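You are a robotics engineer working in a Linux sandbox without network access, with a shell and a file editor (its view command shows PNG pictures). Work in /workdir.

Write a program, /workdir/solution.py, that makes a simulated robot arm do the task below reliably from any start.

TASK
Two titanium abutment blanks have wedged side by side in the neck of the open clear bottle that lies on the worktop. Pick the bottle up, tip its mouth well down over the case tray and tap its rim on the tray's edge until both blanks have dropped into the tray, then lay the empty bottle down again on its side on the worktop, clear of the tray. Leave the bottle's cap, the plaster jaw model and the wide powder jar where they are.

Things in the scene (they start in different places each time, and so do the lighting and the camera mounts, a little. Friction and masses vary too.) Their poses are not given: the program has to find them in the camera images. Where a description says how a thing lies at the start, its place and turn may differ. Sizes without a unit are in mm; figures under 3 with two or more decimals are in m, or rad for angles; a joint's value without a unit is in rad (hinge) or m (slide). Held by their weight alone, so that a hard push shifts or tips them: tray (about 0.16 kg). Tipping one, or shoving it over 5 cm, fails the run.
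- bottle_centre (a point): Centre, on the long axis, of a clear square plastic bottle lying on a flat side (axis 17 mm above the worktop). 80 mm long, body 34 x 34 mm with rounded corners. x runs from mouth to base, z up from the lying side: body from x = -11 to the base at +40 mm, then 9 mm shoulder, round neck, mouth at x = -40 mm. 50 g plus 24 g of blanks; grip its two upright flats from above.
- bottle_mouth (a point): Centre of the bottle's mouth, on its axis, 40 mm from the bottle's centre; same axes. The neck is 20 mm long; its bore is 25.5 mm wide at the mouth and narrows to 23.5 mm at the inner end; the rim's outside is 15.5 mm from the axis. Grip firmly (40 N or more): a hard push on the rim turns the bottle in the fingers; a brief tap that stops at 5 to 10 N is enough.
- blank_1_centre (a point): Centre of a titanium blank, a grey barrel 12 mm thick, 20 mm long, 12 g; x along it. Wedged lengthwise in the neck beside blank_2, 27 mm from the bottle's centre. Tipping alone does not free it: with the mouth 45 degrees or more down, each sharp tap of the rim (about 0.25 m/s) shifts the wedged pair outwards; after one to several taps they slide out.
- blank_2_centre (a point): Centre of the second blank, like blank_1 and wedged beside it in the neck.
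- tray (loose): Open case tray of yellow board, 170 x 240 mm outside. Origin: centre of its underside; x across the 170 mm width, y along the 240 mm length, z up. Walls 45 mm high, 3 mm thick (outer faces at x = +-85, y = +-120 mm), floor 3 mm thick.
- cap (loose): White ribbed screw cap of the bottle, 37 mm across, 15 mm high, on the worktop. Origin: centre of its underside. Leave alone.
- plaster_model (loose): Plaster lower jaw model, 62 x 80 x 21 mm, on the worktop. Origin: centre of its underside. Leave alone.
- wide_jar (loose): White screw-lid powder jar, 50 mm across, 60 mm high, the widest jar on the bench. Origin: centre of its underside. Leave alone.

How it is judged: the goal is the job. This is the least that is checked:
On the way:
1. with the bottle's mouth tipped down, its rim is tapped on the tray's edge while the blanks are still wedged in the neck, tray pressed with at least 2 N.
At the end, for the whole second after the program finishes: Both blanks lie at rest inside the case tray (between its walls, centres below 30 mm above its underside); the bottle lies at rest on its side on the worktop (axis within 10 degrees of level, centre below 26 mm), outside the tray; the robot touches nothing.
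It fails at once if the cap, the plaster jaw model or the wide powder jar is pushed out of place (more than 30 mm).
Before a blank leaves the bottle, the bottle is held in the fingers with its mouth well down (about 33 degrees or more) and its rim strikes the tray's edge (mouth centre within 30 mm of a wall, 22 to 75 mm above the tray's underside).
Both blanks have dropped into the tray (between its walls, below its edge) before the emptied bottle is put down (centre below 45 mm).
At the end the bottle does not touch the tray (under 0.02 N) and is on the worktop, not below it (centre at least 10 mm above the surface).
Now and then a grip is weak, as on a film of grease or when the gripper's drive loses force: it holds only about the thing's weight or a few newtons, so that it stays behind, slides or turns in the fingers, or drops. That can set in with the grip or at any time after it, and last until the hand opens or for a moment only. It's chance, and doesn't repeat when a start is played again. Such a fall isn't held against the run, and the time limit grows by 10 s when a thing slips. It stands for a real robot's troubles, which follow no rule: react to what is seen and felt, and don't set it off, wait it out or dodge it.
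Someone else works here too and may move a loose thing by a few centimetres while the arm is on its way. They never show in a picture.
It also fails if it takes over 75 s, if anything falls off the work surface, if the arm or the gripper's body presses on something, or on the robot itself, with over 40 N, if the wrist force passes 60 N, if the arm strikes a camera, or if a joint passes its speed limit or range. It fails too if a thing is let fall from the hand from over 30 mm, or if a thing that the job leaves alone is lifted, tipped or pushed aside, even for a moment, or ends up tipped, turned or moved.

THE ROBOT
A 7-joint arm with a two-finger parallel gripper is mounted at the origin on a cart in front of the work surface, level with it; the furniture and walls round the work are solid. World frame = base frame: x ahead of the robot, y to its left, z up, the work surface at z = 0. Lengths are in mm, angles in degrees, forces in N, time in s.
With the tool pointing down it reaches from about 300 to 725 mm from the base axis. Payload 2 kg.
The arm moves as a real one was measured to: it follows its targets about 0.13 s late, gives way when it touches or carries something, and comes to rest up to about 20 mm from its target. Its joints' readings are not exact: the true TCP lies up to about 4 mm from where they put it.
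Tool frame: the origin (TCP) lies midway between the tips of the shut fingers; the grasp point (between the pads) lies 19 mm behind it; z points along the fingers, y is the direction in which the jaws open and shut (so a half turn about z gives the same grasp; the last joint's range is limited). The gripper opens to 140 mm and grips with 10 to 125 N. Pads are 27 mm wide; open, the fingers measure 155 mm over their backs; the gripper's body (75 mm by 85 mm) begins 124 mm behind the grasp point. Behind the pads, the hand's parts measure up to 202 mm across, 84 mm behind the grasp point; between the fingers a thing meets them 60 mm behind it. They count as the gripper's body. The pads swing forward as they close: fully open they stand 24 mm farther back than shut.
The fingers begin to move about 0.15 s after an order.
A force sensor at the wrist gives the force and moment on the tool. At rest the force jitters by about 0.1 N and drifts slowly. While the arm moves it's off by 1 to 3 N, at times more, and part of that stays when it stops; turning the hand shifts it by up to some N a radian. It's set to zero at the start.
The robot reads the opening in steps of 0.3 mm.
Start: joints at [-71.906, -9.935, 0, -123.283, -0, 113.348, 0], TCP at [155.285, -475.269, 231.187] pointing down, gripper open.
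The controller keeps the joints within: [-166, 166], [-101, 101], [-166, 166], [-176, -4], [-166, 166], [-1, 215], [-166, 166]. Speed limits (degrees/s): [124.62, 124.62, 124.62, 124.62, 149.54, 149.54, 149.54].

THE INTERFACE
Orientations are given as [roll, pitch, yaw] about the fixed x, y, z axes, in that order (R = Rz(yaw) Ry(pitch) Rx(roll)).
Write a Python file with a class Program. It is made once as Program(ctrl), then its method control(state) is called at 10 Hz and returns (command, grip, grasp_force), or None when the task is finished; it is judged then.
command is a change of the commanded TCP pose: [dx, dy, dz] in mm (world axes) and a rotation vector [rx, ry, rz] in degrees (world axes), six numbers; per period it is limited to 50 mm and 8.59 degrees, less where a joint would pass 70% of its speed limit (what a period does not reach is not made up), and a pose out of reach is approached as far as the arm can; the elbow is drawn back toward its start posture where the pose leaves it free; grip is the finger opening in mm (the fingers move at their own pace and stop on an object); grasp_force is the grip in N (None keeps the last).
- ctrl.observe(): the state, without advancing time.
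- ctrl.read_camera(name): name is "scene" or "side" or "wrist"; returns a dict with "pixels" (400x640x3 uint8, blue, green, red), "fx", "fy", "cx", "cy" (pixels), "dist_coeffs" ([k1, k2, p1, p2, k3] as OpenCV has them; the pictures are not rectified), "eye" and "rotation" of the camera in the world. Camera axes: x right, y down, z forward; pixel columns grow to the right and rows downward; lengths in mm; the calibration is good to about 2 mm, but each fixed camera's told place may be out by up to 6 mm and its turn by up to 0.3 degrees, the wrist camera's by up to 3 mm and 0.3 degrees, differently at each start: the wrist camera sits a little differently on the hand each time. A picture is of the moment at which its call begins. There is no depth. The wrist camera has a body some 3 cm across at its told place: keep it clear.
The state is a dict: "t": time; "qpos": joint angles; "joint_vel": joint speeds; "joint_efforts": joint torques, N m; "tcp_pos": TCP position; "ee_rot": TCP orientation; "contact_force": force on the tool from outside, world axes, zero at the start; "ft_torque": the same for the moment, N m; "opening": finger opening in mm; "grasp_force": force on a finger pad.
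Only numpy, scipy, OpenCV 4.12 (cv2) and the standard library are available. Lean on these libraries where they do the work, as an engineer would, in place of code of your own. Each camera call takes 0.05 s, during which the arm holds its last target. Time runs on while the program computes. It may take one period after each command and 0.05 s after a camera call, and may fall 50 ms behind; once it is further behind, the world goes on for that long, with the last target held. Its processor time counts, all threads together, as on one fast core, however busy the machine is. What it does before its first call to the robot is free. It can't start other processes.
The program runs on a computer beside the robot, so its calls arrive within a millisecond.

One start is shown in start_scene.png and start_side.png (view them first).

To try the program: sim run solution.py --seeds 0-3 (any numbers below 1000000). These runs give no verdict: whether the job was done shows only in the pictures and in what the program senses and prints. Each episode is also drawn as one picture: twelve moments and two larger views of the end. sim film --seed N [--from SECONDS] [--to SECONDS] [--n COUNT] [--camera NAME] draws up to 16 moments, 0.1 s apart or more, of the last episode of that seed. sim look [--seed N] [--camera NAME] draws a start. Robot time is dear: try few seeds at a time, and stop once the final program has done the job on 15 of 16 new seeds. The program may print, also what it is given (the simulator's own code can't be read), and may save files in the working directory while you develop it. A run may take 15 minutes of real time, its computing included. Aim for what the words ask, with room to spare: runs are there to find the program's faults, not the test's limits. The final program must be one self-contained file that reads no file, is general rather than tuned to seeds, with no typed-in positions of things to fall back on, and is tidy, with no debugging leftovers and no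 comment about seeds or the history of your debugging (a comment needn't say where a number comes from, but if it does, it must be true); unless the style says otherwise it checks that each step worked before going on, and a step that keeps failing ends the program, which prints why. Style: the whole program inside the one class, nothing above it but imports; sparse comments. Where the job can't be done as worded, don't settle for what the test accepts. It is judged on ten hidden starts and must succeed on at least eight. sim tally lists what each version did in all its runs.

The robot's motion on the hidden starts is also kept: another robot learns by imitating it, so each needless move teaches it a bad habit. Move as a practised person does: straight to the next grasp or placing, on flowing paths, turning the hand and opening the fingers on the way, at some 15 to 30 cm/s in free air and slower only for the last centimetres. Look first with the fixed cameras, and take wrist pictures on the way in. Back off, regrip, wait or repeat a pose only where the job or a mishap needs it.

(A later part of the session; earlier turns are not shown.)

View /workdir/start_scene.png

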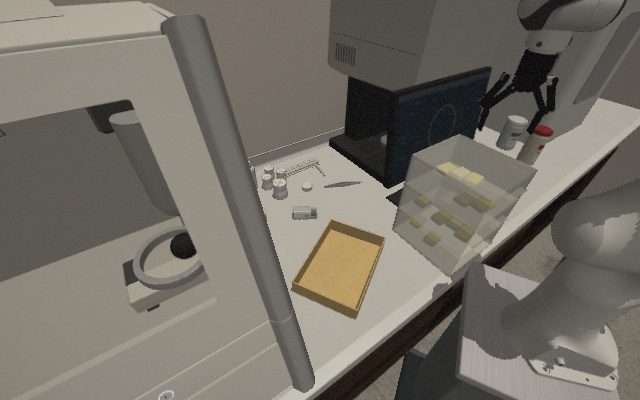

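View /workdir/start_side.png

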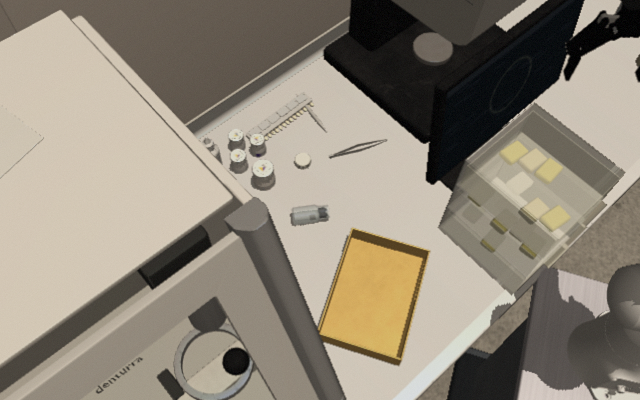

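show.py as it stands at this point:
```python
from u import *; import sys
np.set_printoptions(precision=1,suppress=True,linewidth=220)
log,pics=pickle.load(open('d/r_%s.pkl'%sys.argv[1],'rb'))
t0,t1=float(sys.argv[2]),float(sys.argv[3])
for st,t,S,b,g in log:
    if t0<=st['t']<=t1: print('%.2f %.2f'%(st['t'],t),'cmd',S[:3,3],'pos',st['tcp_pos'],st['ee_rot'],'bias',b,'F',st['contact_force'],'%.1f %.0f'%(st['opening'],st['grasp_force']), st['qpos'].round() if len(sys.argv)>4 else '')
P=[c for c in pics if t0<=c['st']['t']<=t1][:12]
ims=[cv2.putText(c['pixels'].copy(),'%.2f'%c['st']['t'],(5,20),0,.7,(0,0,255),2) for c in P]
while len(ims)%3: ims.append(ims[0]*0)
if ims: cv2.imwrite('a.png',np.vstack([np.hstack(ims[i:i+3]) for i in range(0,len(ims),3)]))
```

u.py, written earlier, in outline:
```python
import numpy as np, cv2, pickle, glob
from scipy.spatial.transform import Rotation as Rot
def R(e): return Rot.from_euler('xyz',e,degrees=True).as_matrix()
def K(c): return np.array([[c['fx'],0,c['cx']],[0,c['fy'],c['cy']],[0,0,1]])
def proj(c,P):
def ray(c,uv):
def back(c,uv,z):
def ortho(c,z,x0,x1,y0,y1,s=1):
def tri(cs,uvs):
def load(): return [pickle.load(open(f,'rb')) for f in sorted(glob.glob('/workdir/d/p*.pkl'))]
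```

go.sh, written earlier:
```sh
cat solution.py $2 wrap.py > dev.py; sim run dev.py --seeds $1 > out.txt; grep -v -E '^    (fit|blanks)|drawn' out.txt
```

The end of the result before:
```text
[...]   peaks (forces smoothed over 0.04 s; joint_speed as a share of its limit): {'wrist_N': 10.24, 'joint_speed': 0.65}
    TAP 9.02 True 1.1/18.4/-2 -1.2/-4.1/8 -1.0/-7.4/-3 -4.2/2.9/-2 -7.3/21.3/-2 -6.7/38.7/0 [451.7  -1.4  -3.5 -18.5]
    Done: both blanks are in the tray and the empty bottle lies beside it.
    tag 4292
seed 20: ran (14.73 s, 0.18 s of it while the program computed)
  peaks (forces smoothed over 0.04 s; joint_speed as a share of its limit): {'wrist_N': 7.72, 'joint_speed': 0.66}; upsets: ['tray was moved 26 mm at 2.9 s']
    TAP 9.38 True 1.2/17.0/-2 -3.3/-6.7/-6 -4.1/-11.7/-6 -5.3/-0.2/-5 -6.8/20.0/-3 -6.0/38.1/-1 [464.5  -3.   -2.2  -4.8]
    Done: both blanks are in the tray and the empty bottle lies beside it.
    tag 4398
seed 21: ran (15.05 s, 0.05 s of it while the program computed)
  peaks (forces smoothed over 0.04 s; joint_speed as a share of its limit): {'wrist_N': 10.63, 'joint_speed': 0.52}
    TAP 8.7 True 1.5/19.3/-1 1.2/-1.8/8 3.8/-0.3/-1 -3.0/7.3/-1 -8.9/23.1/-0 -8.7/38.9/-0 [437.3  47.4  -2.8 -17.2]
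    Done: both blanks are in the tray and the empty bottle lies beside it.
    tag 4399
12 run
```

```bash
cd /workdir; grep -A30 'seed 10:' out.txt | head -30 | cut -c1-120; grep drawn out.txt | head -4; python3 show.py 4361 3.5 9 | cut -c1-175
```

View /workdir/a.png

```text
seed 10: ran (9.91 s, 0.06 s of it while the program computed)
  peaks (forces smoothed over 0.04 s; joint_speed as a share of its limit): {'wrist_N': 12.13, 'joint_speed': 0.59}
  printed:
    fit 0.0 (0, 6.0, 0) [ 684.3 -111.    17. ] -22.6 0.79 0.83 0.58 -7 True
    fit 0.0 (0, 6.0, 0) [687.  -99.7  17. ] 173.7 0.69 0.55 0.71 -4 True
    fit 0.0 (0, 6.0, 0) [686.8 -97.8  17. ] -17.3 0.64 0.57 0.76 -4 True
    fit 0.0 (0, 6.0, 0) [418.2  95.2  17. ] -89.1 0.35 0.69 0.51 96 False
    fit 2.21 (0, 6.0, 0) [ 692.9 -123.8   13. ] -19.1 0.74 0.84 0.63 -13 True
    fit 2.21 (0, 6.0, 0) [ 679.6 -118.2   13. ] -18.9 0.56 0.64 1.43 -13 False
    fit 2.56 (0, 6.0, 0) [ 692.9 -121.8   13.5] -19.7 0.68 0.87 0.61 -11 True
    fit 2.56 (0, 6.0, 0) [ 681.3 -116.    13.5] -21.1 0.57 0.65 1.38 -11 False
    fit 2.91 (0, 6.0, 0) [ 693.  -121.1   13.5] -19.2 0.69 0.89 0.64 -13 True
    fit 2.91 (0, 6.0, 0) [ 681.3 -115.1   13.5] -21.7 0.57 0.52 1.37 -12 False
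    fit 3.26 (0, 6.0, 0) [ 693.9 -121.    13. ] -19.5 0.66 0.89 0.63 -12 True
    fit 3.26 (0, 6.0, 0) [ 682.3 -115.    13. ] -22.5 0.55 0.33 1.36 -11 False
    fit 3.61 (0, 6.0, 0) [ 693.2 -122.    13. ] -20.5 0.75 0.90 0.61 -13 True
    fit 3.61 (0, 6.0, 0) [ 693.2 -108.6   13. ] 8.9 0.12 0.45 0.66 -1 False
    fit 3.96 (0, 6.0, 0) [ 691.8 -121.7   13. ] -21.1 0.58 0.89 0.60 -12 True
    fit 3.96 (0, 6.0, 0) [ 683.3 -130.8   13. ] -48.1 0.07 0.43 0.65 1 False
    blanks 5.21 [0.91 0.6 ]
    held [-9.1  0.3  6.2] [ 0.13625941 -0.54381445 -1.13416443]
    blanks 6.16 [0.3 0.6]
    fit 8.51 None [ 631.9 -113.    13. ] 135.4 0.66 0.00 0.99 -12 True
    fit 8.51 None [ 632.1 -113.6   13. ] -41.9 0.77 0.00 0.96 -12 True
    fit 8.51 None [619.6 -99.8  13. ] -47.6 0.35 0.00 0.73 -11 False
    fit 8.51 None [ 608.  -104.2   13. ] -17.2 0.29 0.00 1.00 0 False
    Done: both blanks are in the tray and the empty bottle lies beside it.
    WEAK [(5.5, 21, 33.0), (5.6, 20, 33.0)]
    tag 4361
seed 11: ran (14.86 s, 0.06 s of it while the program computed)
seed 10 drawn, picture: /workdir/pics/film_51_10.png
seed 11 drawn, picture: /workdir/pics/film_51_11.png
seed 12 drawn, picture: /workdir/pics/film_51_12.png
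seed 13 drawn, picture: /workdir/pics/film_51_13.png
3.51 3.51 cmd [ 678.7 -116.   106.8] pos [613.8 -98.3 149.5] [-179.1    0.   -19.3] bias [ 0.4  0.5  2.   0.2 -0.2 -0.6] F [-1.4 -2.1 -0.1] 80.0 0 
3.61 3.66 cmd [ 695.4 -121.1   86.4] pos [ 635.3 -104.6  132.5] [-179.     0.1  -19.3] bias [ 0.7  0.4  2.   0.2 -0.2 -0.6] F [ 0.4 -1.5 -0.4] 80.0 0 
3.76 3.76 cmd [ 699.2 -122.5   73.4] pos [ 662.6 -111.4  106.8] [-178.7    0.4  -19.4] bias [ 1.2  0.3  2.2  0.1 -0.2 -0.6] F [ 2.6 -2.   2.6] 80.0 0 
3.86 3.86 cmd [ 700.1 -123.1   58.5] pos [ 676.1 -114.9   90.9] [-178.6    0.6  -19.5] bias [ 1.8 -0.   2.5 -0.  -0.2 -0.6] F [ 0.8 -2.9  0.6] 70.1 0 
3.96 4.01 cmd [ 700.5 -123.7   38.1] pos [ 685.5 -116.9   75.1] [-178.6    0.7  -19.6] bias [ 2.5 -0.4  3.1 -0.2 -0.2 -0.6] F [ 1.1 -1.   0.1] 50.3 0 
4.11 4.11 cmd [ 700.7 -124.3   27.2] pos [ 691.6 -117.8   53.8] [-178.6    0.8  -19.8] bias [ 3.1 -0.9  3.7 -0.3 -0.2 -0.6] F [ 1.7  0.2 -0.8] 50.1 0 
4.21 4.21 cmd [ 700.8 -124.9   18.7] pos [ 693.3 -118.2   41.4] [-178.7    0.7  -20.1] bias [ 3.6 -1.5  4.2 -0.5 -0.3 -0.6] F [-0.3  0.1 -0.2] 50.1 0 
4.31 4.31 cmd [ 700.8 -125.5   12.8] pos [ 694.6 -119.1   29.9] [-178.9    0.6  -20.3] bias [ 4.1 -2.   4.7 -0.7 -0.3 -0.6] F [-0.8 -0.2  0.3] 50.1 0 
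4.41 4.41 cmd [ 701.  -126.1    9.4] pos [ 695.3 -120.2   20. ] [-179.2    0.6  -20.6] bias [ 4.4 -2.6  5.  -0.8 -0.3 -0.6] F [-0.2 -1.  -0. ] 50.1 0 
4.51 4.51 cmd [ 701.1 -126.5    8.3] pos [ 695.9 -121.5   12.7] [-179.4    0.5  -20.7] bias [ 4.7 -3.   5.4 -1.  -0.4 -0.6] F [-0.7 -1.5 -0.4] 50.1 0 
4.61 4.61 cmd [ 701.3 -126.7    8.5] pos [ 696.3 -122.7    8.2] [-179.7    0.3  -20.8] bias [ 4.8 -3.2  5.5 -1.1 -0.4 -0.6] F [ 0.6 -1.7 -0.8] 50.1 0 
4.71 4.71 cmd [ 701.2 -126.6    8.1] pos [ 696.7 -123.8    6.4] [-180.     0.2  -20.8] bias [ 4.8 -3.1  5.1 -1.1 -0.5 -0.7] F [ 0.2 -1.1 -0.9] 50.1 0 
4.81 4.81 cmd [ 701.  -126.2    7.3] pos [ 697.2 -124.9    6.2] [179.7   0.  -20.8] bias [ 4.6 -2.7  4.3 -1.  -0.5 -0.8] F [-0.1 -1.   0. ] 50.1 0 
4.91 4.91 cmd [ 701.  -126.2    7.3] pos [ 697.7 -125.8    6. ] [179.5  -0.1 -20.8] bias [ 4.6 -2.7  4.3 -1.  -0.5 -0.8] F [-0.1 -0.8 -0. ] 50.1 0 
5.01 5.01 cmd [ 701.  -126.2    7.3] pos [ 698.  -126.7    5.8] [179.3  -0.2 -20.8] bias [ 4.6 -2.7  4.3 -1.  -0.5 -0.8] F [-0.2 -1.1 -0. ] 50.1 0 
5.11 5.11 cmd [ 701.  -126.2    7.3] pos [ 698.2 -127.5    5.6] [179.1  -0.3 -20.8] bias [ 4.6 -2.7  4.3 -1.  -0.5 -0.8] F [-0.1 -0.9 -0.2] 40.2 0 
5.21 5.26 cmd [ 700.3 -124.7   10.5] pos [ 699.3 -128.1    6.8] [179.   -0.5 -20.7] bias [ 3.8 -1.2  3.3 -0.7 -0.5 -0.9] F [ 0.2 -0.7 -0.3] 31.9 59 
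5.36 5.36 cmd [ 699.5 -123.3   19.6] pos [ 698.9 -128.5    6.1] [178.9  -0.5 -20.8] bias [ 3.1  0.2  2.3 -0.3 -0.5 -1. ] F [-0.2 -1.1  1.9] 31.1 68 
5.46 5.46 cmd [ 699.  -122.3   32.1] pos [ 698.9 -127.7    6.1] [179.1  -0.4 -21.1] bias [ 2.5  1.3  2.4 -0.1 -0.5 -1. ] F [ 0.  -1.1 -1.3] 33.0 21 
5.56 5.56 cmd [ 694.4 -120.4   46.5] pos [ 699.8 -126.6    7.8] [179.4  -0.5 -21.4] bias [ 1.9  1.8  3.3  0.  -0.4 -1. ] F [-0.7 -0.8 -2. ] 33.0 20 
5.66 5.66 cmd [ 684.3 -117.    58. ] pos [ 701.9 -125.9   14.3] [179.8  -0.8 -21.7] bias [ 1.2  2.1  4.2  0.1 -0.3 -0.9] F [ 0.7 -0.4 -1.9] 31.1 65 
5.76 5.76 cmd [ 668.3 -111.7   67.2] pos [ 704.4 -125.4   26.6] [-179.9   -1.4  -22. ] bias [ 0.   2.4  4.9  0.1 -0.2 -0.8] F [ 0.9 -1.3 -2.1] 31.1 65 
5.86 5.86 cmd [ 648.2 -105.1   77. ] pos [ 702.1 -123.8   40.7] [-179.9   -2.   -23.2] bias [-1.4  2.7  5.2  0.2 -0.2 -0.8] F [ 2.5 -1.6 -1. ] 31.1 65 
5.96 5.96 cmd [628.  -98.5  86.8] pos [ 695.2 -120.    53.6] [-179.9   -3.4  -25.5] bias [-2.7  2.9  5.3  0.2 -0.1 -0.8] F [ 1.6 -1.1 -0.6] 31.1 65 
6.06 6.06 cmd [608.8 -92.5  96. ] pos [ 683.  -112.    64.7] [-179.8   -5.2  -28.8] bias [-3.9  2.9  5.4  0.2 -0.1 -0.7] F [ 0.  -1.4  0.7] 31.1 65 
6.16 6.21 cmd [597.6 -89.6 100.4] pos [ 664.7 -101.7   74.9] [-179.6   -6.9  -32.5] bias [-4.3  2.5  5.1  0.2 -0.  -0.6] F [-0.1 -2.7 -1.7] 31.1 65 
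6.31 6.31 cmd [596.1 -90.5  99. ] pos [631.7 -88.7  88.2] [-179.8   -9.1  -36.7] bias [-4.7  1.7  4.8  0.2 -0.  -0.5] F [-0.1 -1.  -2.6] 31.1 65 
6.41 6.41 cmd [604.1 -95.6  91.7] pos [613.2 -84.1  93.8] [-179.9   -9.7  -39. ] bias [-4.6  0.1  4.2  0.2 -0.1 -0.3] F [-1.4  0.  -0.8] 31.1 65 
6.51 6.51 cmd [ 619.7 -104.3   80. ] pos [601.5 -83.7  95.9] [-179.9   -9.6  -40.6] bias [-2.9 -2.8  2.9 -0.  -0.2 -0.2] F [-1.7  0.6 -0.3] 31.1 65 
6.61 6.61 cmd [ 631.9 -109.6   68.1] pos [598.5 -89.5  94.3] [179.9  -9.  -41.6] bias [-1.4 -3.7  2.1 -0.1 -0.3 -0.2] F [-2.3  0.4 -0. ] 31.1 65 
6.71 6.71 cmd [ 639.8 -112.4   55.6] pos [600.3 -96.7  89.4] [179.8  -7.  -42.4] bias [-0.2 -3.8  1.6 -0.1 -0.3 -0.2] F [-0.5 -1.   0.7] 31.1 65 
6.81 6.81 cmd [ 643.7 -113.2   42. ] pos [ 609.7 -105.1   81.4] [179.8  -4.8 -42.8] bias [ 0.9 -3.5  1.  -0.1 -0.3 -0.1] F [-0.3 -1.   1.4] 31.1 65 
6.91 6.91 cmd [ 644.7 -112.5   28.9] pos [ 622.2 -113.1   68.3] [179.7  -3.1 -43. ] bias [ 2.  -2.8  0.4 -0.  -0.3 -0.1] F [ 0.1 -1.5  1. ] 31.1 65 
7.01 7.01 cmd [ 645.4 -111.3   18.4] pos [ 632.4 -118.2   50.4] [179.6  -2.1 -43. ] bias [ 2.7 -1.6  0.4  0.1 -0.3 -0.1] F [ 0.9 -1.3 -0.8] 31.1 65 
7.11 7.11 cmd [ 646.2 -110.2   11.4] pos [ 635.5 -118.8   31.3] [179.2  -1.1 -43. ] bias [ 3.5 -0.5  1.3  0.3 -0.3 -0. ] F [ 0.6 -0.8 -2.5] 31.1 65 
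7.21 7.21 cmd [ 647.2 -109.     8.3] pos [ 635.8 -117.5   16.1] [178.9  -0.4 -43. ] bias [ 4.5  0.7  2.9  0.4 -0.3  0.1] F [ 0.6 -1.7 -2.2] 31.1 65 
7.31 7.31 cmd [ 647.2 -109.     6.9] pos [ 636.7 -116.3    7.4] [178.9  -0.1 -42.9] bias [ 4.5  0.7  2.9  0.4 -0.3  0.1] F [-9.1 -2.4 21.8] 31.1 68 
7.41 7.41 cmd [ 647.2 -109.     7.6] pos [ 638.4 -115.6    8.8] [179.1  -0.2 -42.9] bias [ 4.5  0.7  2.9  0.4 -0.3  0.1] F [-0.1 -0.5  0.2] 31.1 65 
7.51 7.51 cmd [ 647.2 -109.     9.1] pos [ 638.6 -114.8    8.2] [179.1  -0.1 -42.9] bias [ 4.5  0.7  2.9  0.4 -0.3  0.1] F [-0.2 -0.5  0.3] 41.0 0 
7.61 7.61 cmd [ 648.4 -107.6   13.9] pos [ 638.5 -114.5    7.6] [179.2  -0.1 -42.9] bias [ 5.7  2.1  2.2  0.6 -0.5  0.1] F [-0.4 -0.6 -0.2] 50.1 0 
7.71 7.71 cmd [ 649.5 -106.3   23.2] pos [ 638.9 -114.3    7.8] [179.2  -0.1 -42.9] bias [ 6.8  3.4  1.5  0.8 -0.6  0.2] F [-0.5 -0.9 -0.1] 50.1 0 
7.81 7.81 cmd [ 649.9 -105.4   38.9] pos [ 641.1 -113.8    9.4] [179.4  -0.2 -42.8] bias [ 7.2  4.3  1.4  0.9 -0.7  0.3] F [-0.1 -0.3 -0.4] 50.1 0 
7.91 7.91 cmd [ 649.4 -104.9   55.7] pos [ 645.9 -113.3   13.4] [179.8  -0.5 -42.8] bias [ 6.7  4.8  2.   1.  -0.6  0.3] F [-0.5 -1.4 -0.7] 50.1 0 
8.01 8.01 cmd [ 647.8 -105.5   67.2] pos [ 649.7 -113.    21.7] [-179.9   -0.6  -42.7] bias [ 6.   5.2  2.8  1.  -0.6  0.3] F [-0.4 -1.5 -1.8] 50.1 0 
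8.11 8.11 cmd [ 645.7 -106.6   72.8] pos [ 651.6 -113.    35.4] [-179.9   -0.6  -42.7] bias [ 5.1  5.5  3.3  1.1 -0.5  0.3] F [-0.8  0.4  0.2] 50.1 0 
8.21 8.21 cmd [ 643.1 -107.6   73.6] pos [ 652.2 -112.8   50.9] [-179.8   -0.7  -42.7] bias [ 3.7  5.8  3.6  1.1 -0.4  0.3] F [-1.5 -0.4  0.9] 50.1 0 
8.31 8.31 cmd [ 639.9 -108.4   73.4] pos [ 651.3 -112.5   63.3] [-179.7   -0.7  -42.6] bias [ 1.4  6.1  3.4  1.2 -0.2  0.3] F [-0.3 -0.8  2.6] 50.1 0 
8.41 8.41 cmd [ 637.1 -108.5   72.9] pos [ 650.3 -112.2   69.9] [-179.7   -0.7  -42.6] bias [-1.4  6.   2.9  1.2 -0.   0.3] F [-0.9 -0.3  1.1] 50.1 0 
8.51 8.61 cmd [ 637.1 -108.5   72.9] pos [ 649.  -112.1   71. ] [-179.7   -0.6  -42.5] bias [-1.4  6.   2.9  1.2 -0.   0.3] F [ 0.4 -1.   0.5] 50.1 0
```

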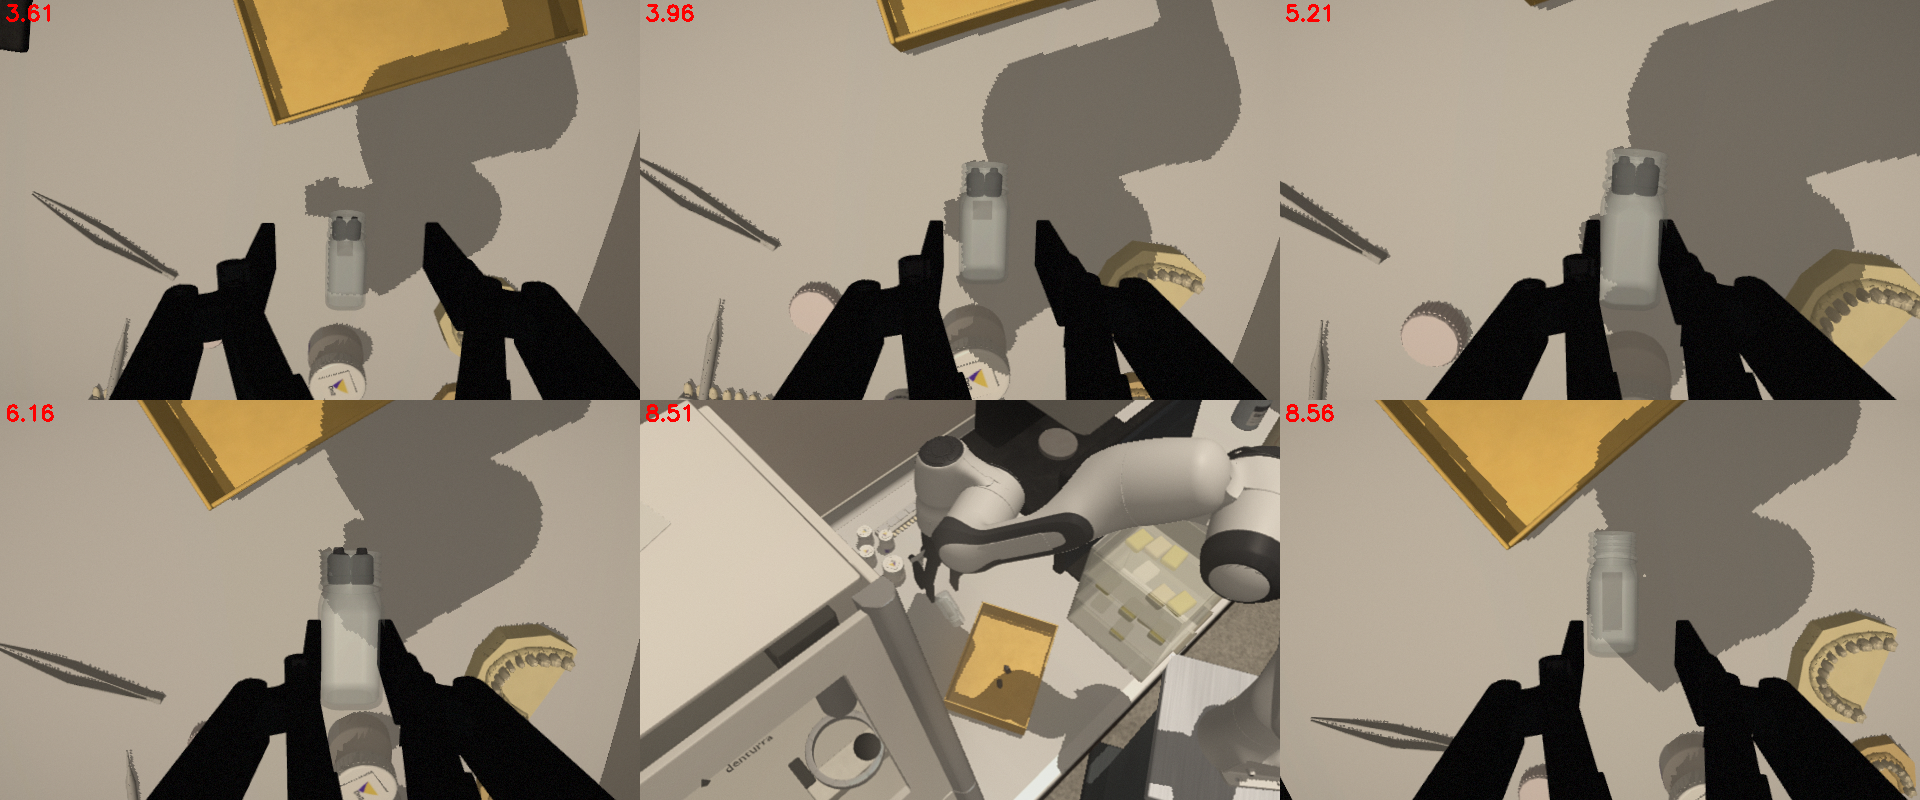

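```bash
cd /workdir; sim film --seed 10 --from 5.1 --to 6.6 --n 16 --camera wrist;  sim film --seed 10 --from 6.4 --to 7.9 --n 16 --camera wrist
```

View /workdir/pics/part_3_10.png

View /workdir/pics/part_4_10.png

View /workdir/pics/film_51_13.png

```text
picture: /workdir/pics/part_3_10.png
picture: /workdir/pics/part_4_10.png
```

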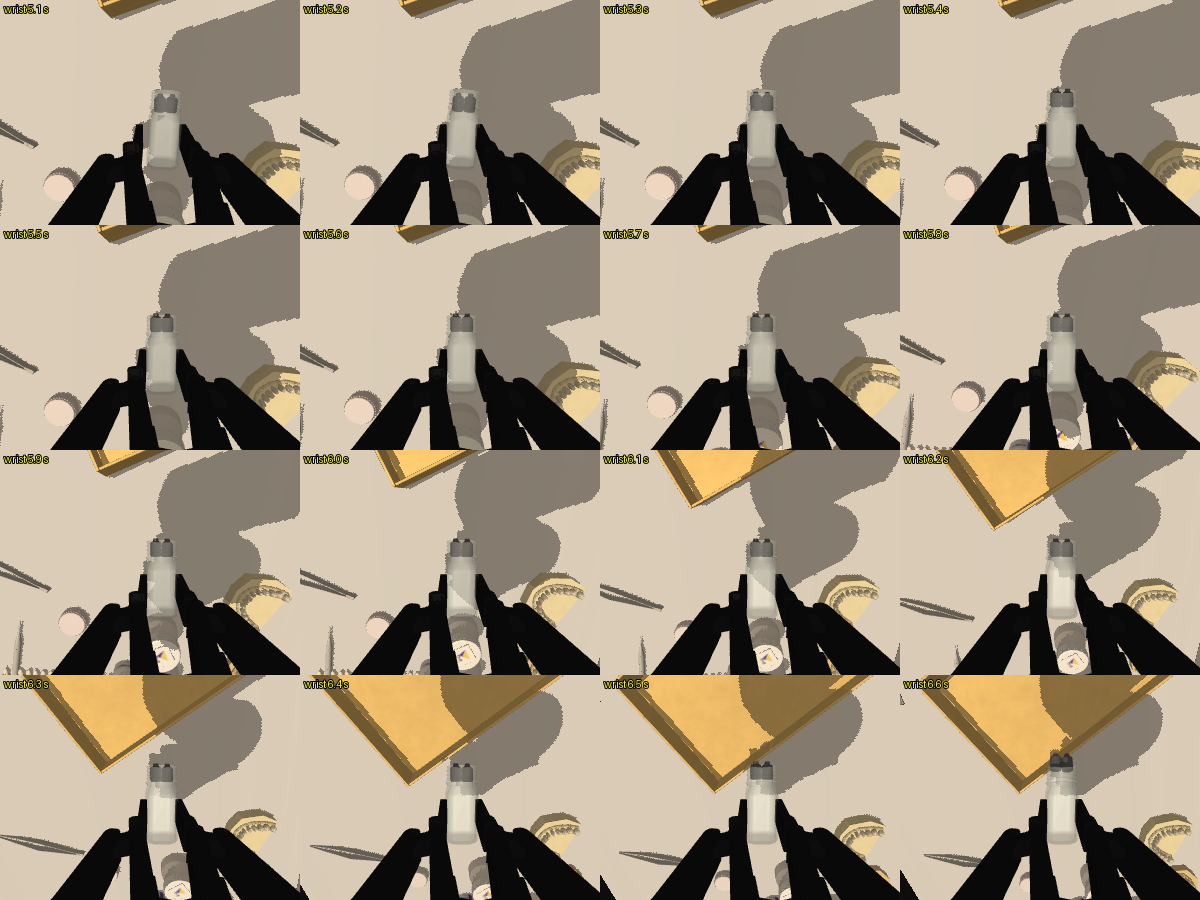

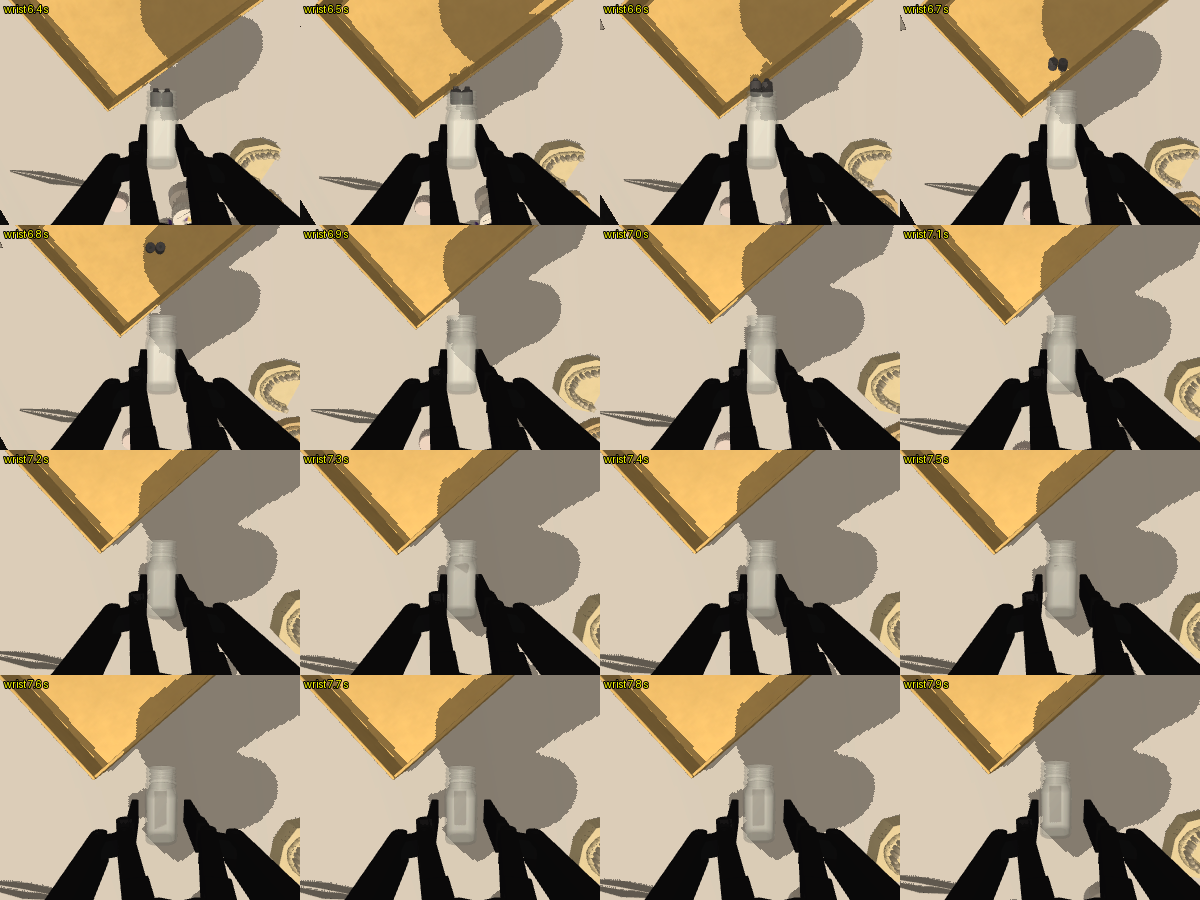

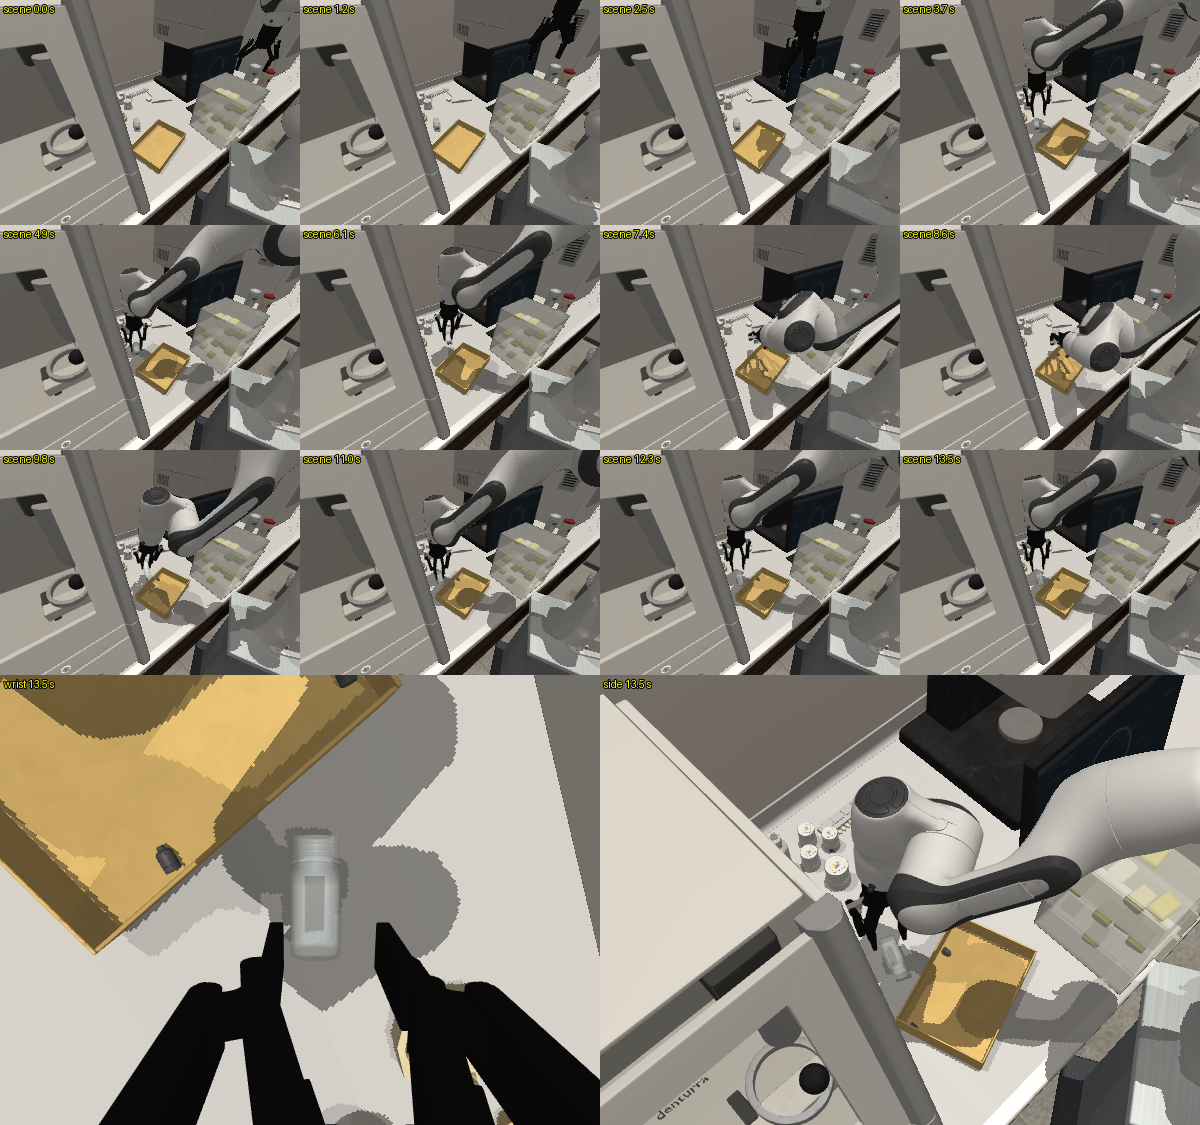

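```bash
cd /workdir; sh go.sh 10; python3 show.py 4361 4.8 6.3 | cut -c1-175; cat > mis.py <<'E'
from u import *; import sys
np.set_printoptions(precision=1,suppress=True,linewidth=200)
for f in sorted(glob.glob('d/r_*.pkl')) if len(sys.argv)<2 else ['d/r_%s.pkl'%t for t in sys.argv[1:]]:
    log,pics=pickle.load(open(f,'rb')); k=[i for i,l in enumerate(log) if l[0]['grasp_force']>3][0]
    B=[c for c in pics if c['st']['t']<=log[k][0]['t']+.3 and 'bottle' in c['mem'] and 'held' not in c['mem']][-1]['mem']['bottle']
    st=log[k-1][0]; H=R(st['ee_rot'])*[1,-1,-1]
    print(f[4:8],'off',(B[:3,3]-st['tcp_pos'])@H,'rot',Rot.from_matrix(H.T@B[:3,:3]).as_rotvec(degrees=True),[(round(l[0]['opening'],1),round(l[0]['grasp_force'])) for l in log[k-3:k+4]])
E
python3 mis.py
```

```text
seed 10: ran (14.87 s, 0.07 s of it while the program computed)
  peaks (forces smoothed over 0.04 s; joint_speed as a share of its limit): {'wrist_N': 9.92, 'joint_speed': 0.64}
  printed:
    held [-8.9 -0.9  6.3] [ 0.29334572  0.33669094 -1.17352691]
    moved [-0.  -0.   0.1]
    moved [ 0.1  0.1 -0.2]
    moved [-0.  -0.   0.1]
    TAP 8.72 True 1.6/14.9/-0 1.9/-1.8/10 4.7/-0.0/-2 0.5/8.3/-2 -4.6/23.9/1 -6.1/38.7/0 [487.6 -14.9  -2.8  -2.5]
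    Done: both blanks are in the tray and the empty bottle lies beside it.
    tag 4361
1 run
4.82 4.82 cmd [ 701.1 -126.6    7.4] pos [ 697.2 -124.6    6.2] [179.8   0.  -20.6] bias [ 4.6 -3.1  4.3 -1.1 -0.5 -0.8] F [ 0.2 -0.8  0. ] 50.1 0 
4.92 4.92 cmd [ 701.1 -126.6    7.4] pos [ 697.7 -125.5    6. ] [179.6  -0.1 -20.6] bias [ 4.6 -3.1  4.3 -1.1 -0.5 -0.8] F [-0.2 -0.7  0.2] 50.1 0 
5.02 5.02 cmd [ 701.1 -126.6    7.4] pos [ 698.  -126.4    5.8] [179.4  -0.2 -20.6] bias [ 4.6 -3.1  4.3 -1.1 -0.5 -0.8] F [-0.2 -0.9 -0.1] 50.1 0 
5.12 5.12 cmd [ 701.1 -126.6    7.4] pos [ 698.2 -127.2    5.6] [179.2  -0.3 -20.5] bias [ 4.6 -3.1  4.3 -1.1 -0.5 -0.8] F [-0.7 -1.2 -0. ] 40.2 0 
5.22 5.27 cmd [ 700.3 -125.1   10.6] pos [ 699.3 -127.9    6.8] [179.   -0.5 -20.5] bias [ 3.8 -1.6  3.3 -0.8 -0.5 -0.9] F [ 0.5 -1.  -0.3] 31.9 59 
5.37 5.37 cmd [ 699.6 -123.6   19.7] pos [ 698.8 -128.6    6.1] [178.9  -0.5 -20.5] bias [ 3.1 -0.1  2.4 -0.4 -0.5 -1. ] F [-0.  -1.1  2. ] 31.9 59 
5.47 5.47 cmd [ 699.1 -122.4   32.2] pos [ 698.8 -128.4    6.3] [179.   -0.5 -20.7] bias [ 2.6  1.   2.4 -0.1 -0.5 -1. ] F [ 0.1 -1.2 -1. ] 31.9 59 
5.57 5.57 cmd [ 694.5 -120.4   46.6] pos [ 699.7 -127.3    7.9] [179.3  -0.5 -21.1] bias [ 2.   1.7  3.3  0.  -0.4 -1. ] F [-0.4 -0.8 -1.7] 31.9 59 
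5.67 5.67 cmd [ 684.5 -116.8   58.1] pos [ 701.8 -126.3   14.4] [179.7  -0.8 -21.4] bias [ 1.4  2.   4.3  0.1 -0.3 -0.9] F [ 0.4 -0.6 -2.2] 31.9 59 
5.77 5.77 cmd [ 668.6 -111.4   67.3] pos [ 704.5 -125.5   26.7] [-180.    -1.4  -21.8] bias [ 0.2  2.4  4.9  0.1 -0.2 -0.9] F [ 1.3 -1.  -1.7] 31.9 59 
5.87 5.87 cmd [ 648.5 -104.6   77.2] pos [ 702.2 -123.7   40.8] [-179.9   -2.   -23. ] bias [-1.3  2.7  5.2  0.1 -0.2 -0.8] F [ 2.1 -1.2 -1.4] 31.9 59 
5.97 5.97 cmd [628.4 -97.9  86.9] pos [ 695.4 -119.6   53.8] [-180.    -3.4  -25.4] bias [-2.6  2.9  5.4  0.2 -0.1 -0.8] F [ 0.3 -0.1  0.3] 31.9 59 
6.07 6.07 cmd [609.3 -91.7  96.1] pos [ 683.3 -111.5   64.8] [-179.8   -5.2  -28.7] bias [-3.8  2.9  5.4  0.2 -0.1 -0.8] F [ 0.1 -1.3  0.4] 31.9 59 
6.17 6.22 cmd [596.6 -87.4 105.7] pos [ 665.  -101.1   75. ] [-179.6   -7.   -32.5] bias [-2.8  2.2  7.5  0.1 -0.5 -0.6] F [ 0.4 -3.  -1.7] 31.9 59 
4211 off [-6.3  0.5  8. ] rot [ 0.2  0.  -0.3] [(53.9, 0), (53.9, 0), (44.0, 0), (31.1, 60), (31.1, 60), (31.1, 60), (31.1, 60)]
4215 off [-5.4  4.6  7.8] rot [ 1.  -0.2 -0.3] [(50.1, 0), (50.1, 0), (40.2, 0), (31.1, 61), (31.1, 61), (31.1, 61), (31.1, 61)]
4233 off [-4.2  2.9  7.8] rot [ 0.6 -0.3 -0. ] [(53.9, 0), (53.9, 0), (44.0, 0), (31.1, 61), (31.1, 61), (31.1, 61), (31.1, 61)]
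4243 off [-5.3  3.4  7.6] rot [ 0.5 -0.3 -0.1] [(50.1, 0), (50.1, 0), (40.2, 0), (31.1, 60), (31.1, 60), (31.1, 60), (31.1, 60)]
4265 off [-6.   3.9  7.9] rot [ 0.9 -0.1 -0.4] [(50.1, 0), (50.1, 0), (40.2, 0), (31.4, 59), (31.4, 60), (31.4, 59), (31.4, 59)]
4267 off [-6.7  3.5  9. ] rot [ 0.9  0.2 -0.2] [(50.1, 0), (50.1, 0), (40.2, 0), (31.6, 59), (31.6, 59), (33.8, 6), (33.8, 1)]
4281 off [-7.1  2.8  7.4] rot [0.7 0.2 0.2] [(53.9, 0), (53.9, 0), (44.0, 0), (31.4, 60), (31.4, 60), (31.4, 60), (31.4, 60)]
4292 off [-7.   4.4  8. ] rot [ 0.9 -0.1 -0.2] [(50.1, 0), (50.1, 0), (40.2, 0), (31.6, 60), (31.6, 60), (31.6, 60), (31.6, 60)]
4315 off [-5.2  0.4  7.8] rot [ 0.1 -0.1  0.1] [(50.1, 0), (50.1, 0), (40.2, 0), (31.1, 60), (31.1, 60), (31.1, 60), (31.1, 60)]
4361 off [-7.9  2.8  7.5] rot [ 0.8  0.3 -0.3] [(50.1, 0), (50.1, 0), (40.2, 0), (31.9, 59), (31.9, 59), (31.9, 59), (31.9, 59)]
4391 off [-5.9  3.2  8.1] rot [ 0.8  0.1 -0.3] [(50.1, 0), (50.1, 0), (40.2, 0), (31.4, 60), (31.4, 60), (31.4, 60), (31.4, 60)]
4398 off [-5.7  1.6  7.9] rot [-0.1 -0.   0.4] [(50.1, 0), (50.1, 0), (40.2, 1), (31.1, 61), (31.1, 61), (31.1, 61), (31.1, 61)]
4399 off [-6.5  2.   8.1] rot [ 0.5  0.4 -0.4] [(50.1, 0), (50.1, 0), (40.2, 0), (31.1, 60), (31.1, 60), (31.1, 60), (31.1, 60)]
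4441 off [-7.1 -0.8  9.7] rot [0.2 0.2 0.3] [(53.9, 0), (53.9, 0), (44.0, 0), (31.4, 60), (31.4, 60), (31.4, 60), (31.4, 60)]
4444 off [-6.   0.4  7.4] rot [0.2 0.1 0.5] [(50.1, 0), (50.1, 0), (40.2, 0), (31.1, 60), (31.1, 60), (31.1, 60), (31.1, 60)]
4486 off [-6.2  1.3  7.7] rot [0.3 0.5 0.6] [(50.1, 0), (50.1, 0), (40.2, 0), (31.1, 61), (31.1, 61), (31.1, 61), (31.1, 61)]
4500 off [-5.1  0.2  8. ] rot [ 0.1 -0.1 -0.2] [(50.1, 0), (50.1, 0), (40.2, 0), (31.4, 61), (31.4, 61), (31.4, 61), (31.4, 61)]
4540 off [-6.9  1.8  9.5] rot [0.6 0.2 0.3] [(50.1, 0), (50.1, 0), (40.2, 0), (32.2, 58), (32.2, 58), (32.2, 58), (32.2, 58)]
4543 off [-5.8  0.7  7.6] rot [0.3 0.  0.1] [(50.1, 0), (50.1, 0), (40.2, 0), (31.1, 60), (31.1, 60), (31.1, 60), (31.1, 60)]
4551 off [-6.3  4.6  8.3] rot [ 0.6 -0.6 -0. ] [(50.1, 0), (50.1, 0), (40.2, 0), (31.1, 60), (31.1, 61), (31.1, 60), (31.1, 60)]
```

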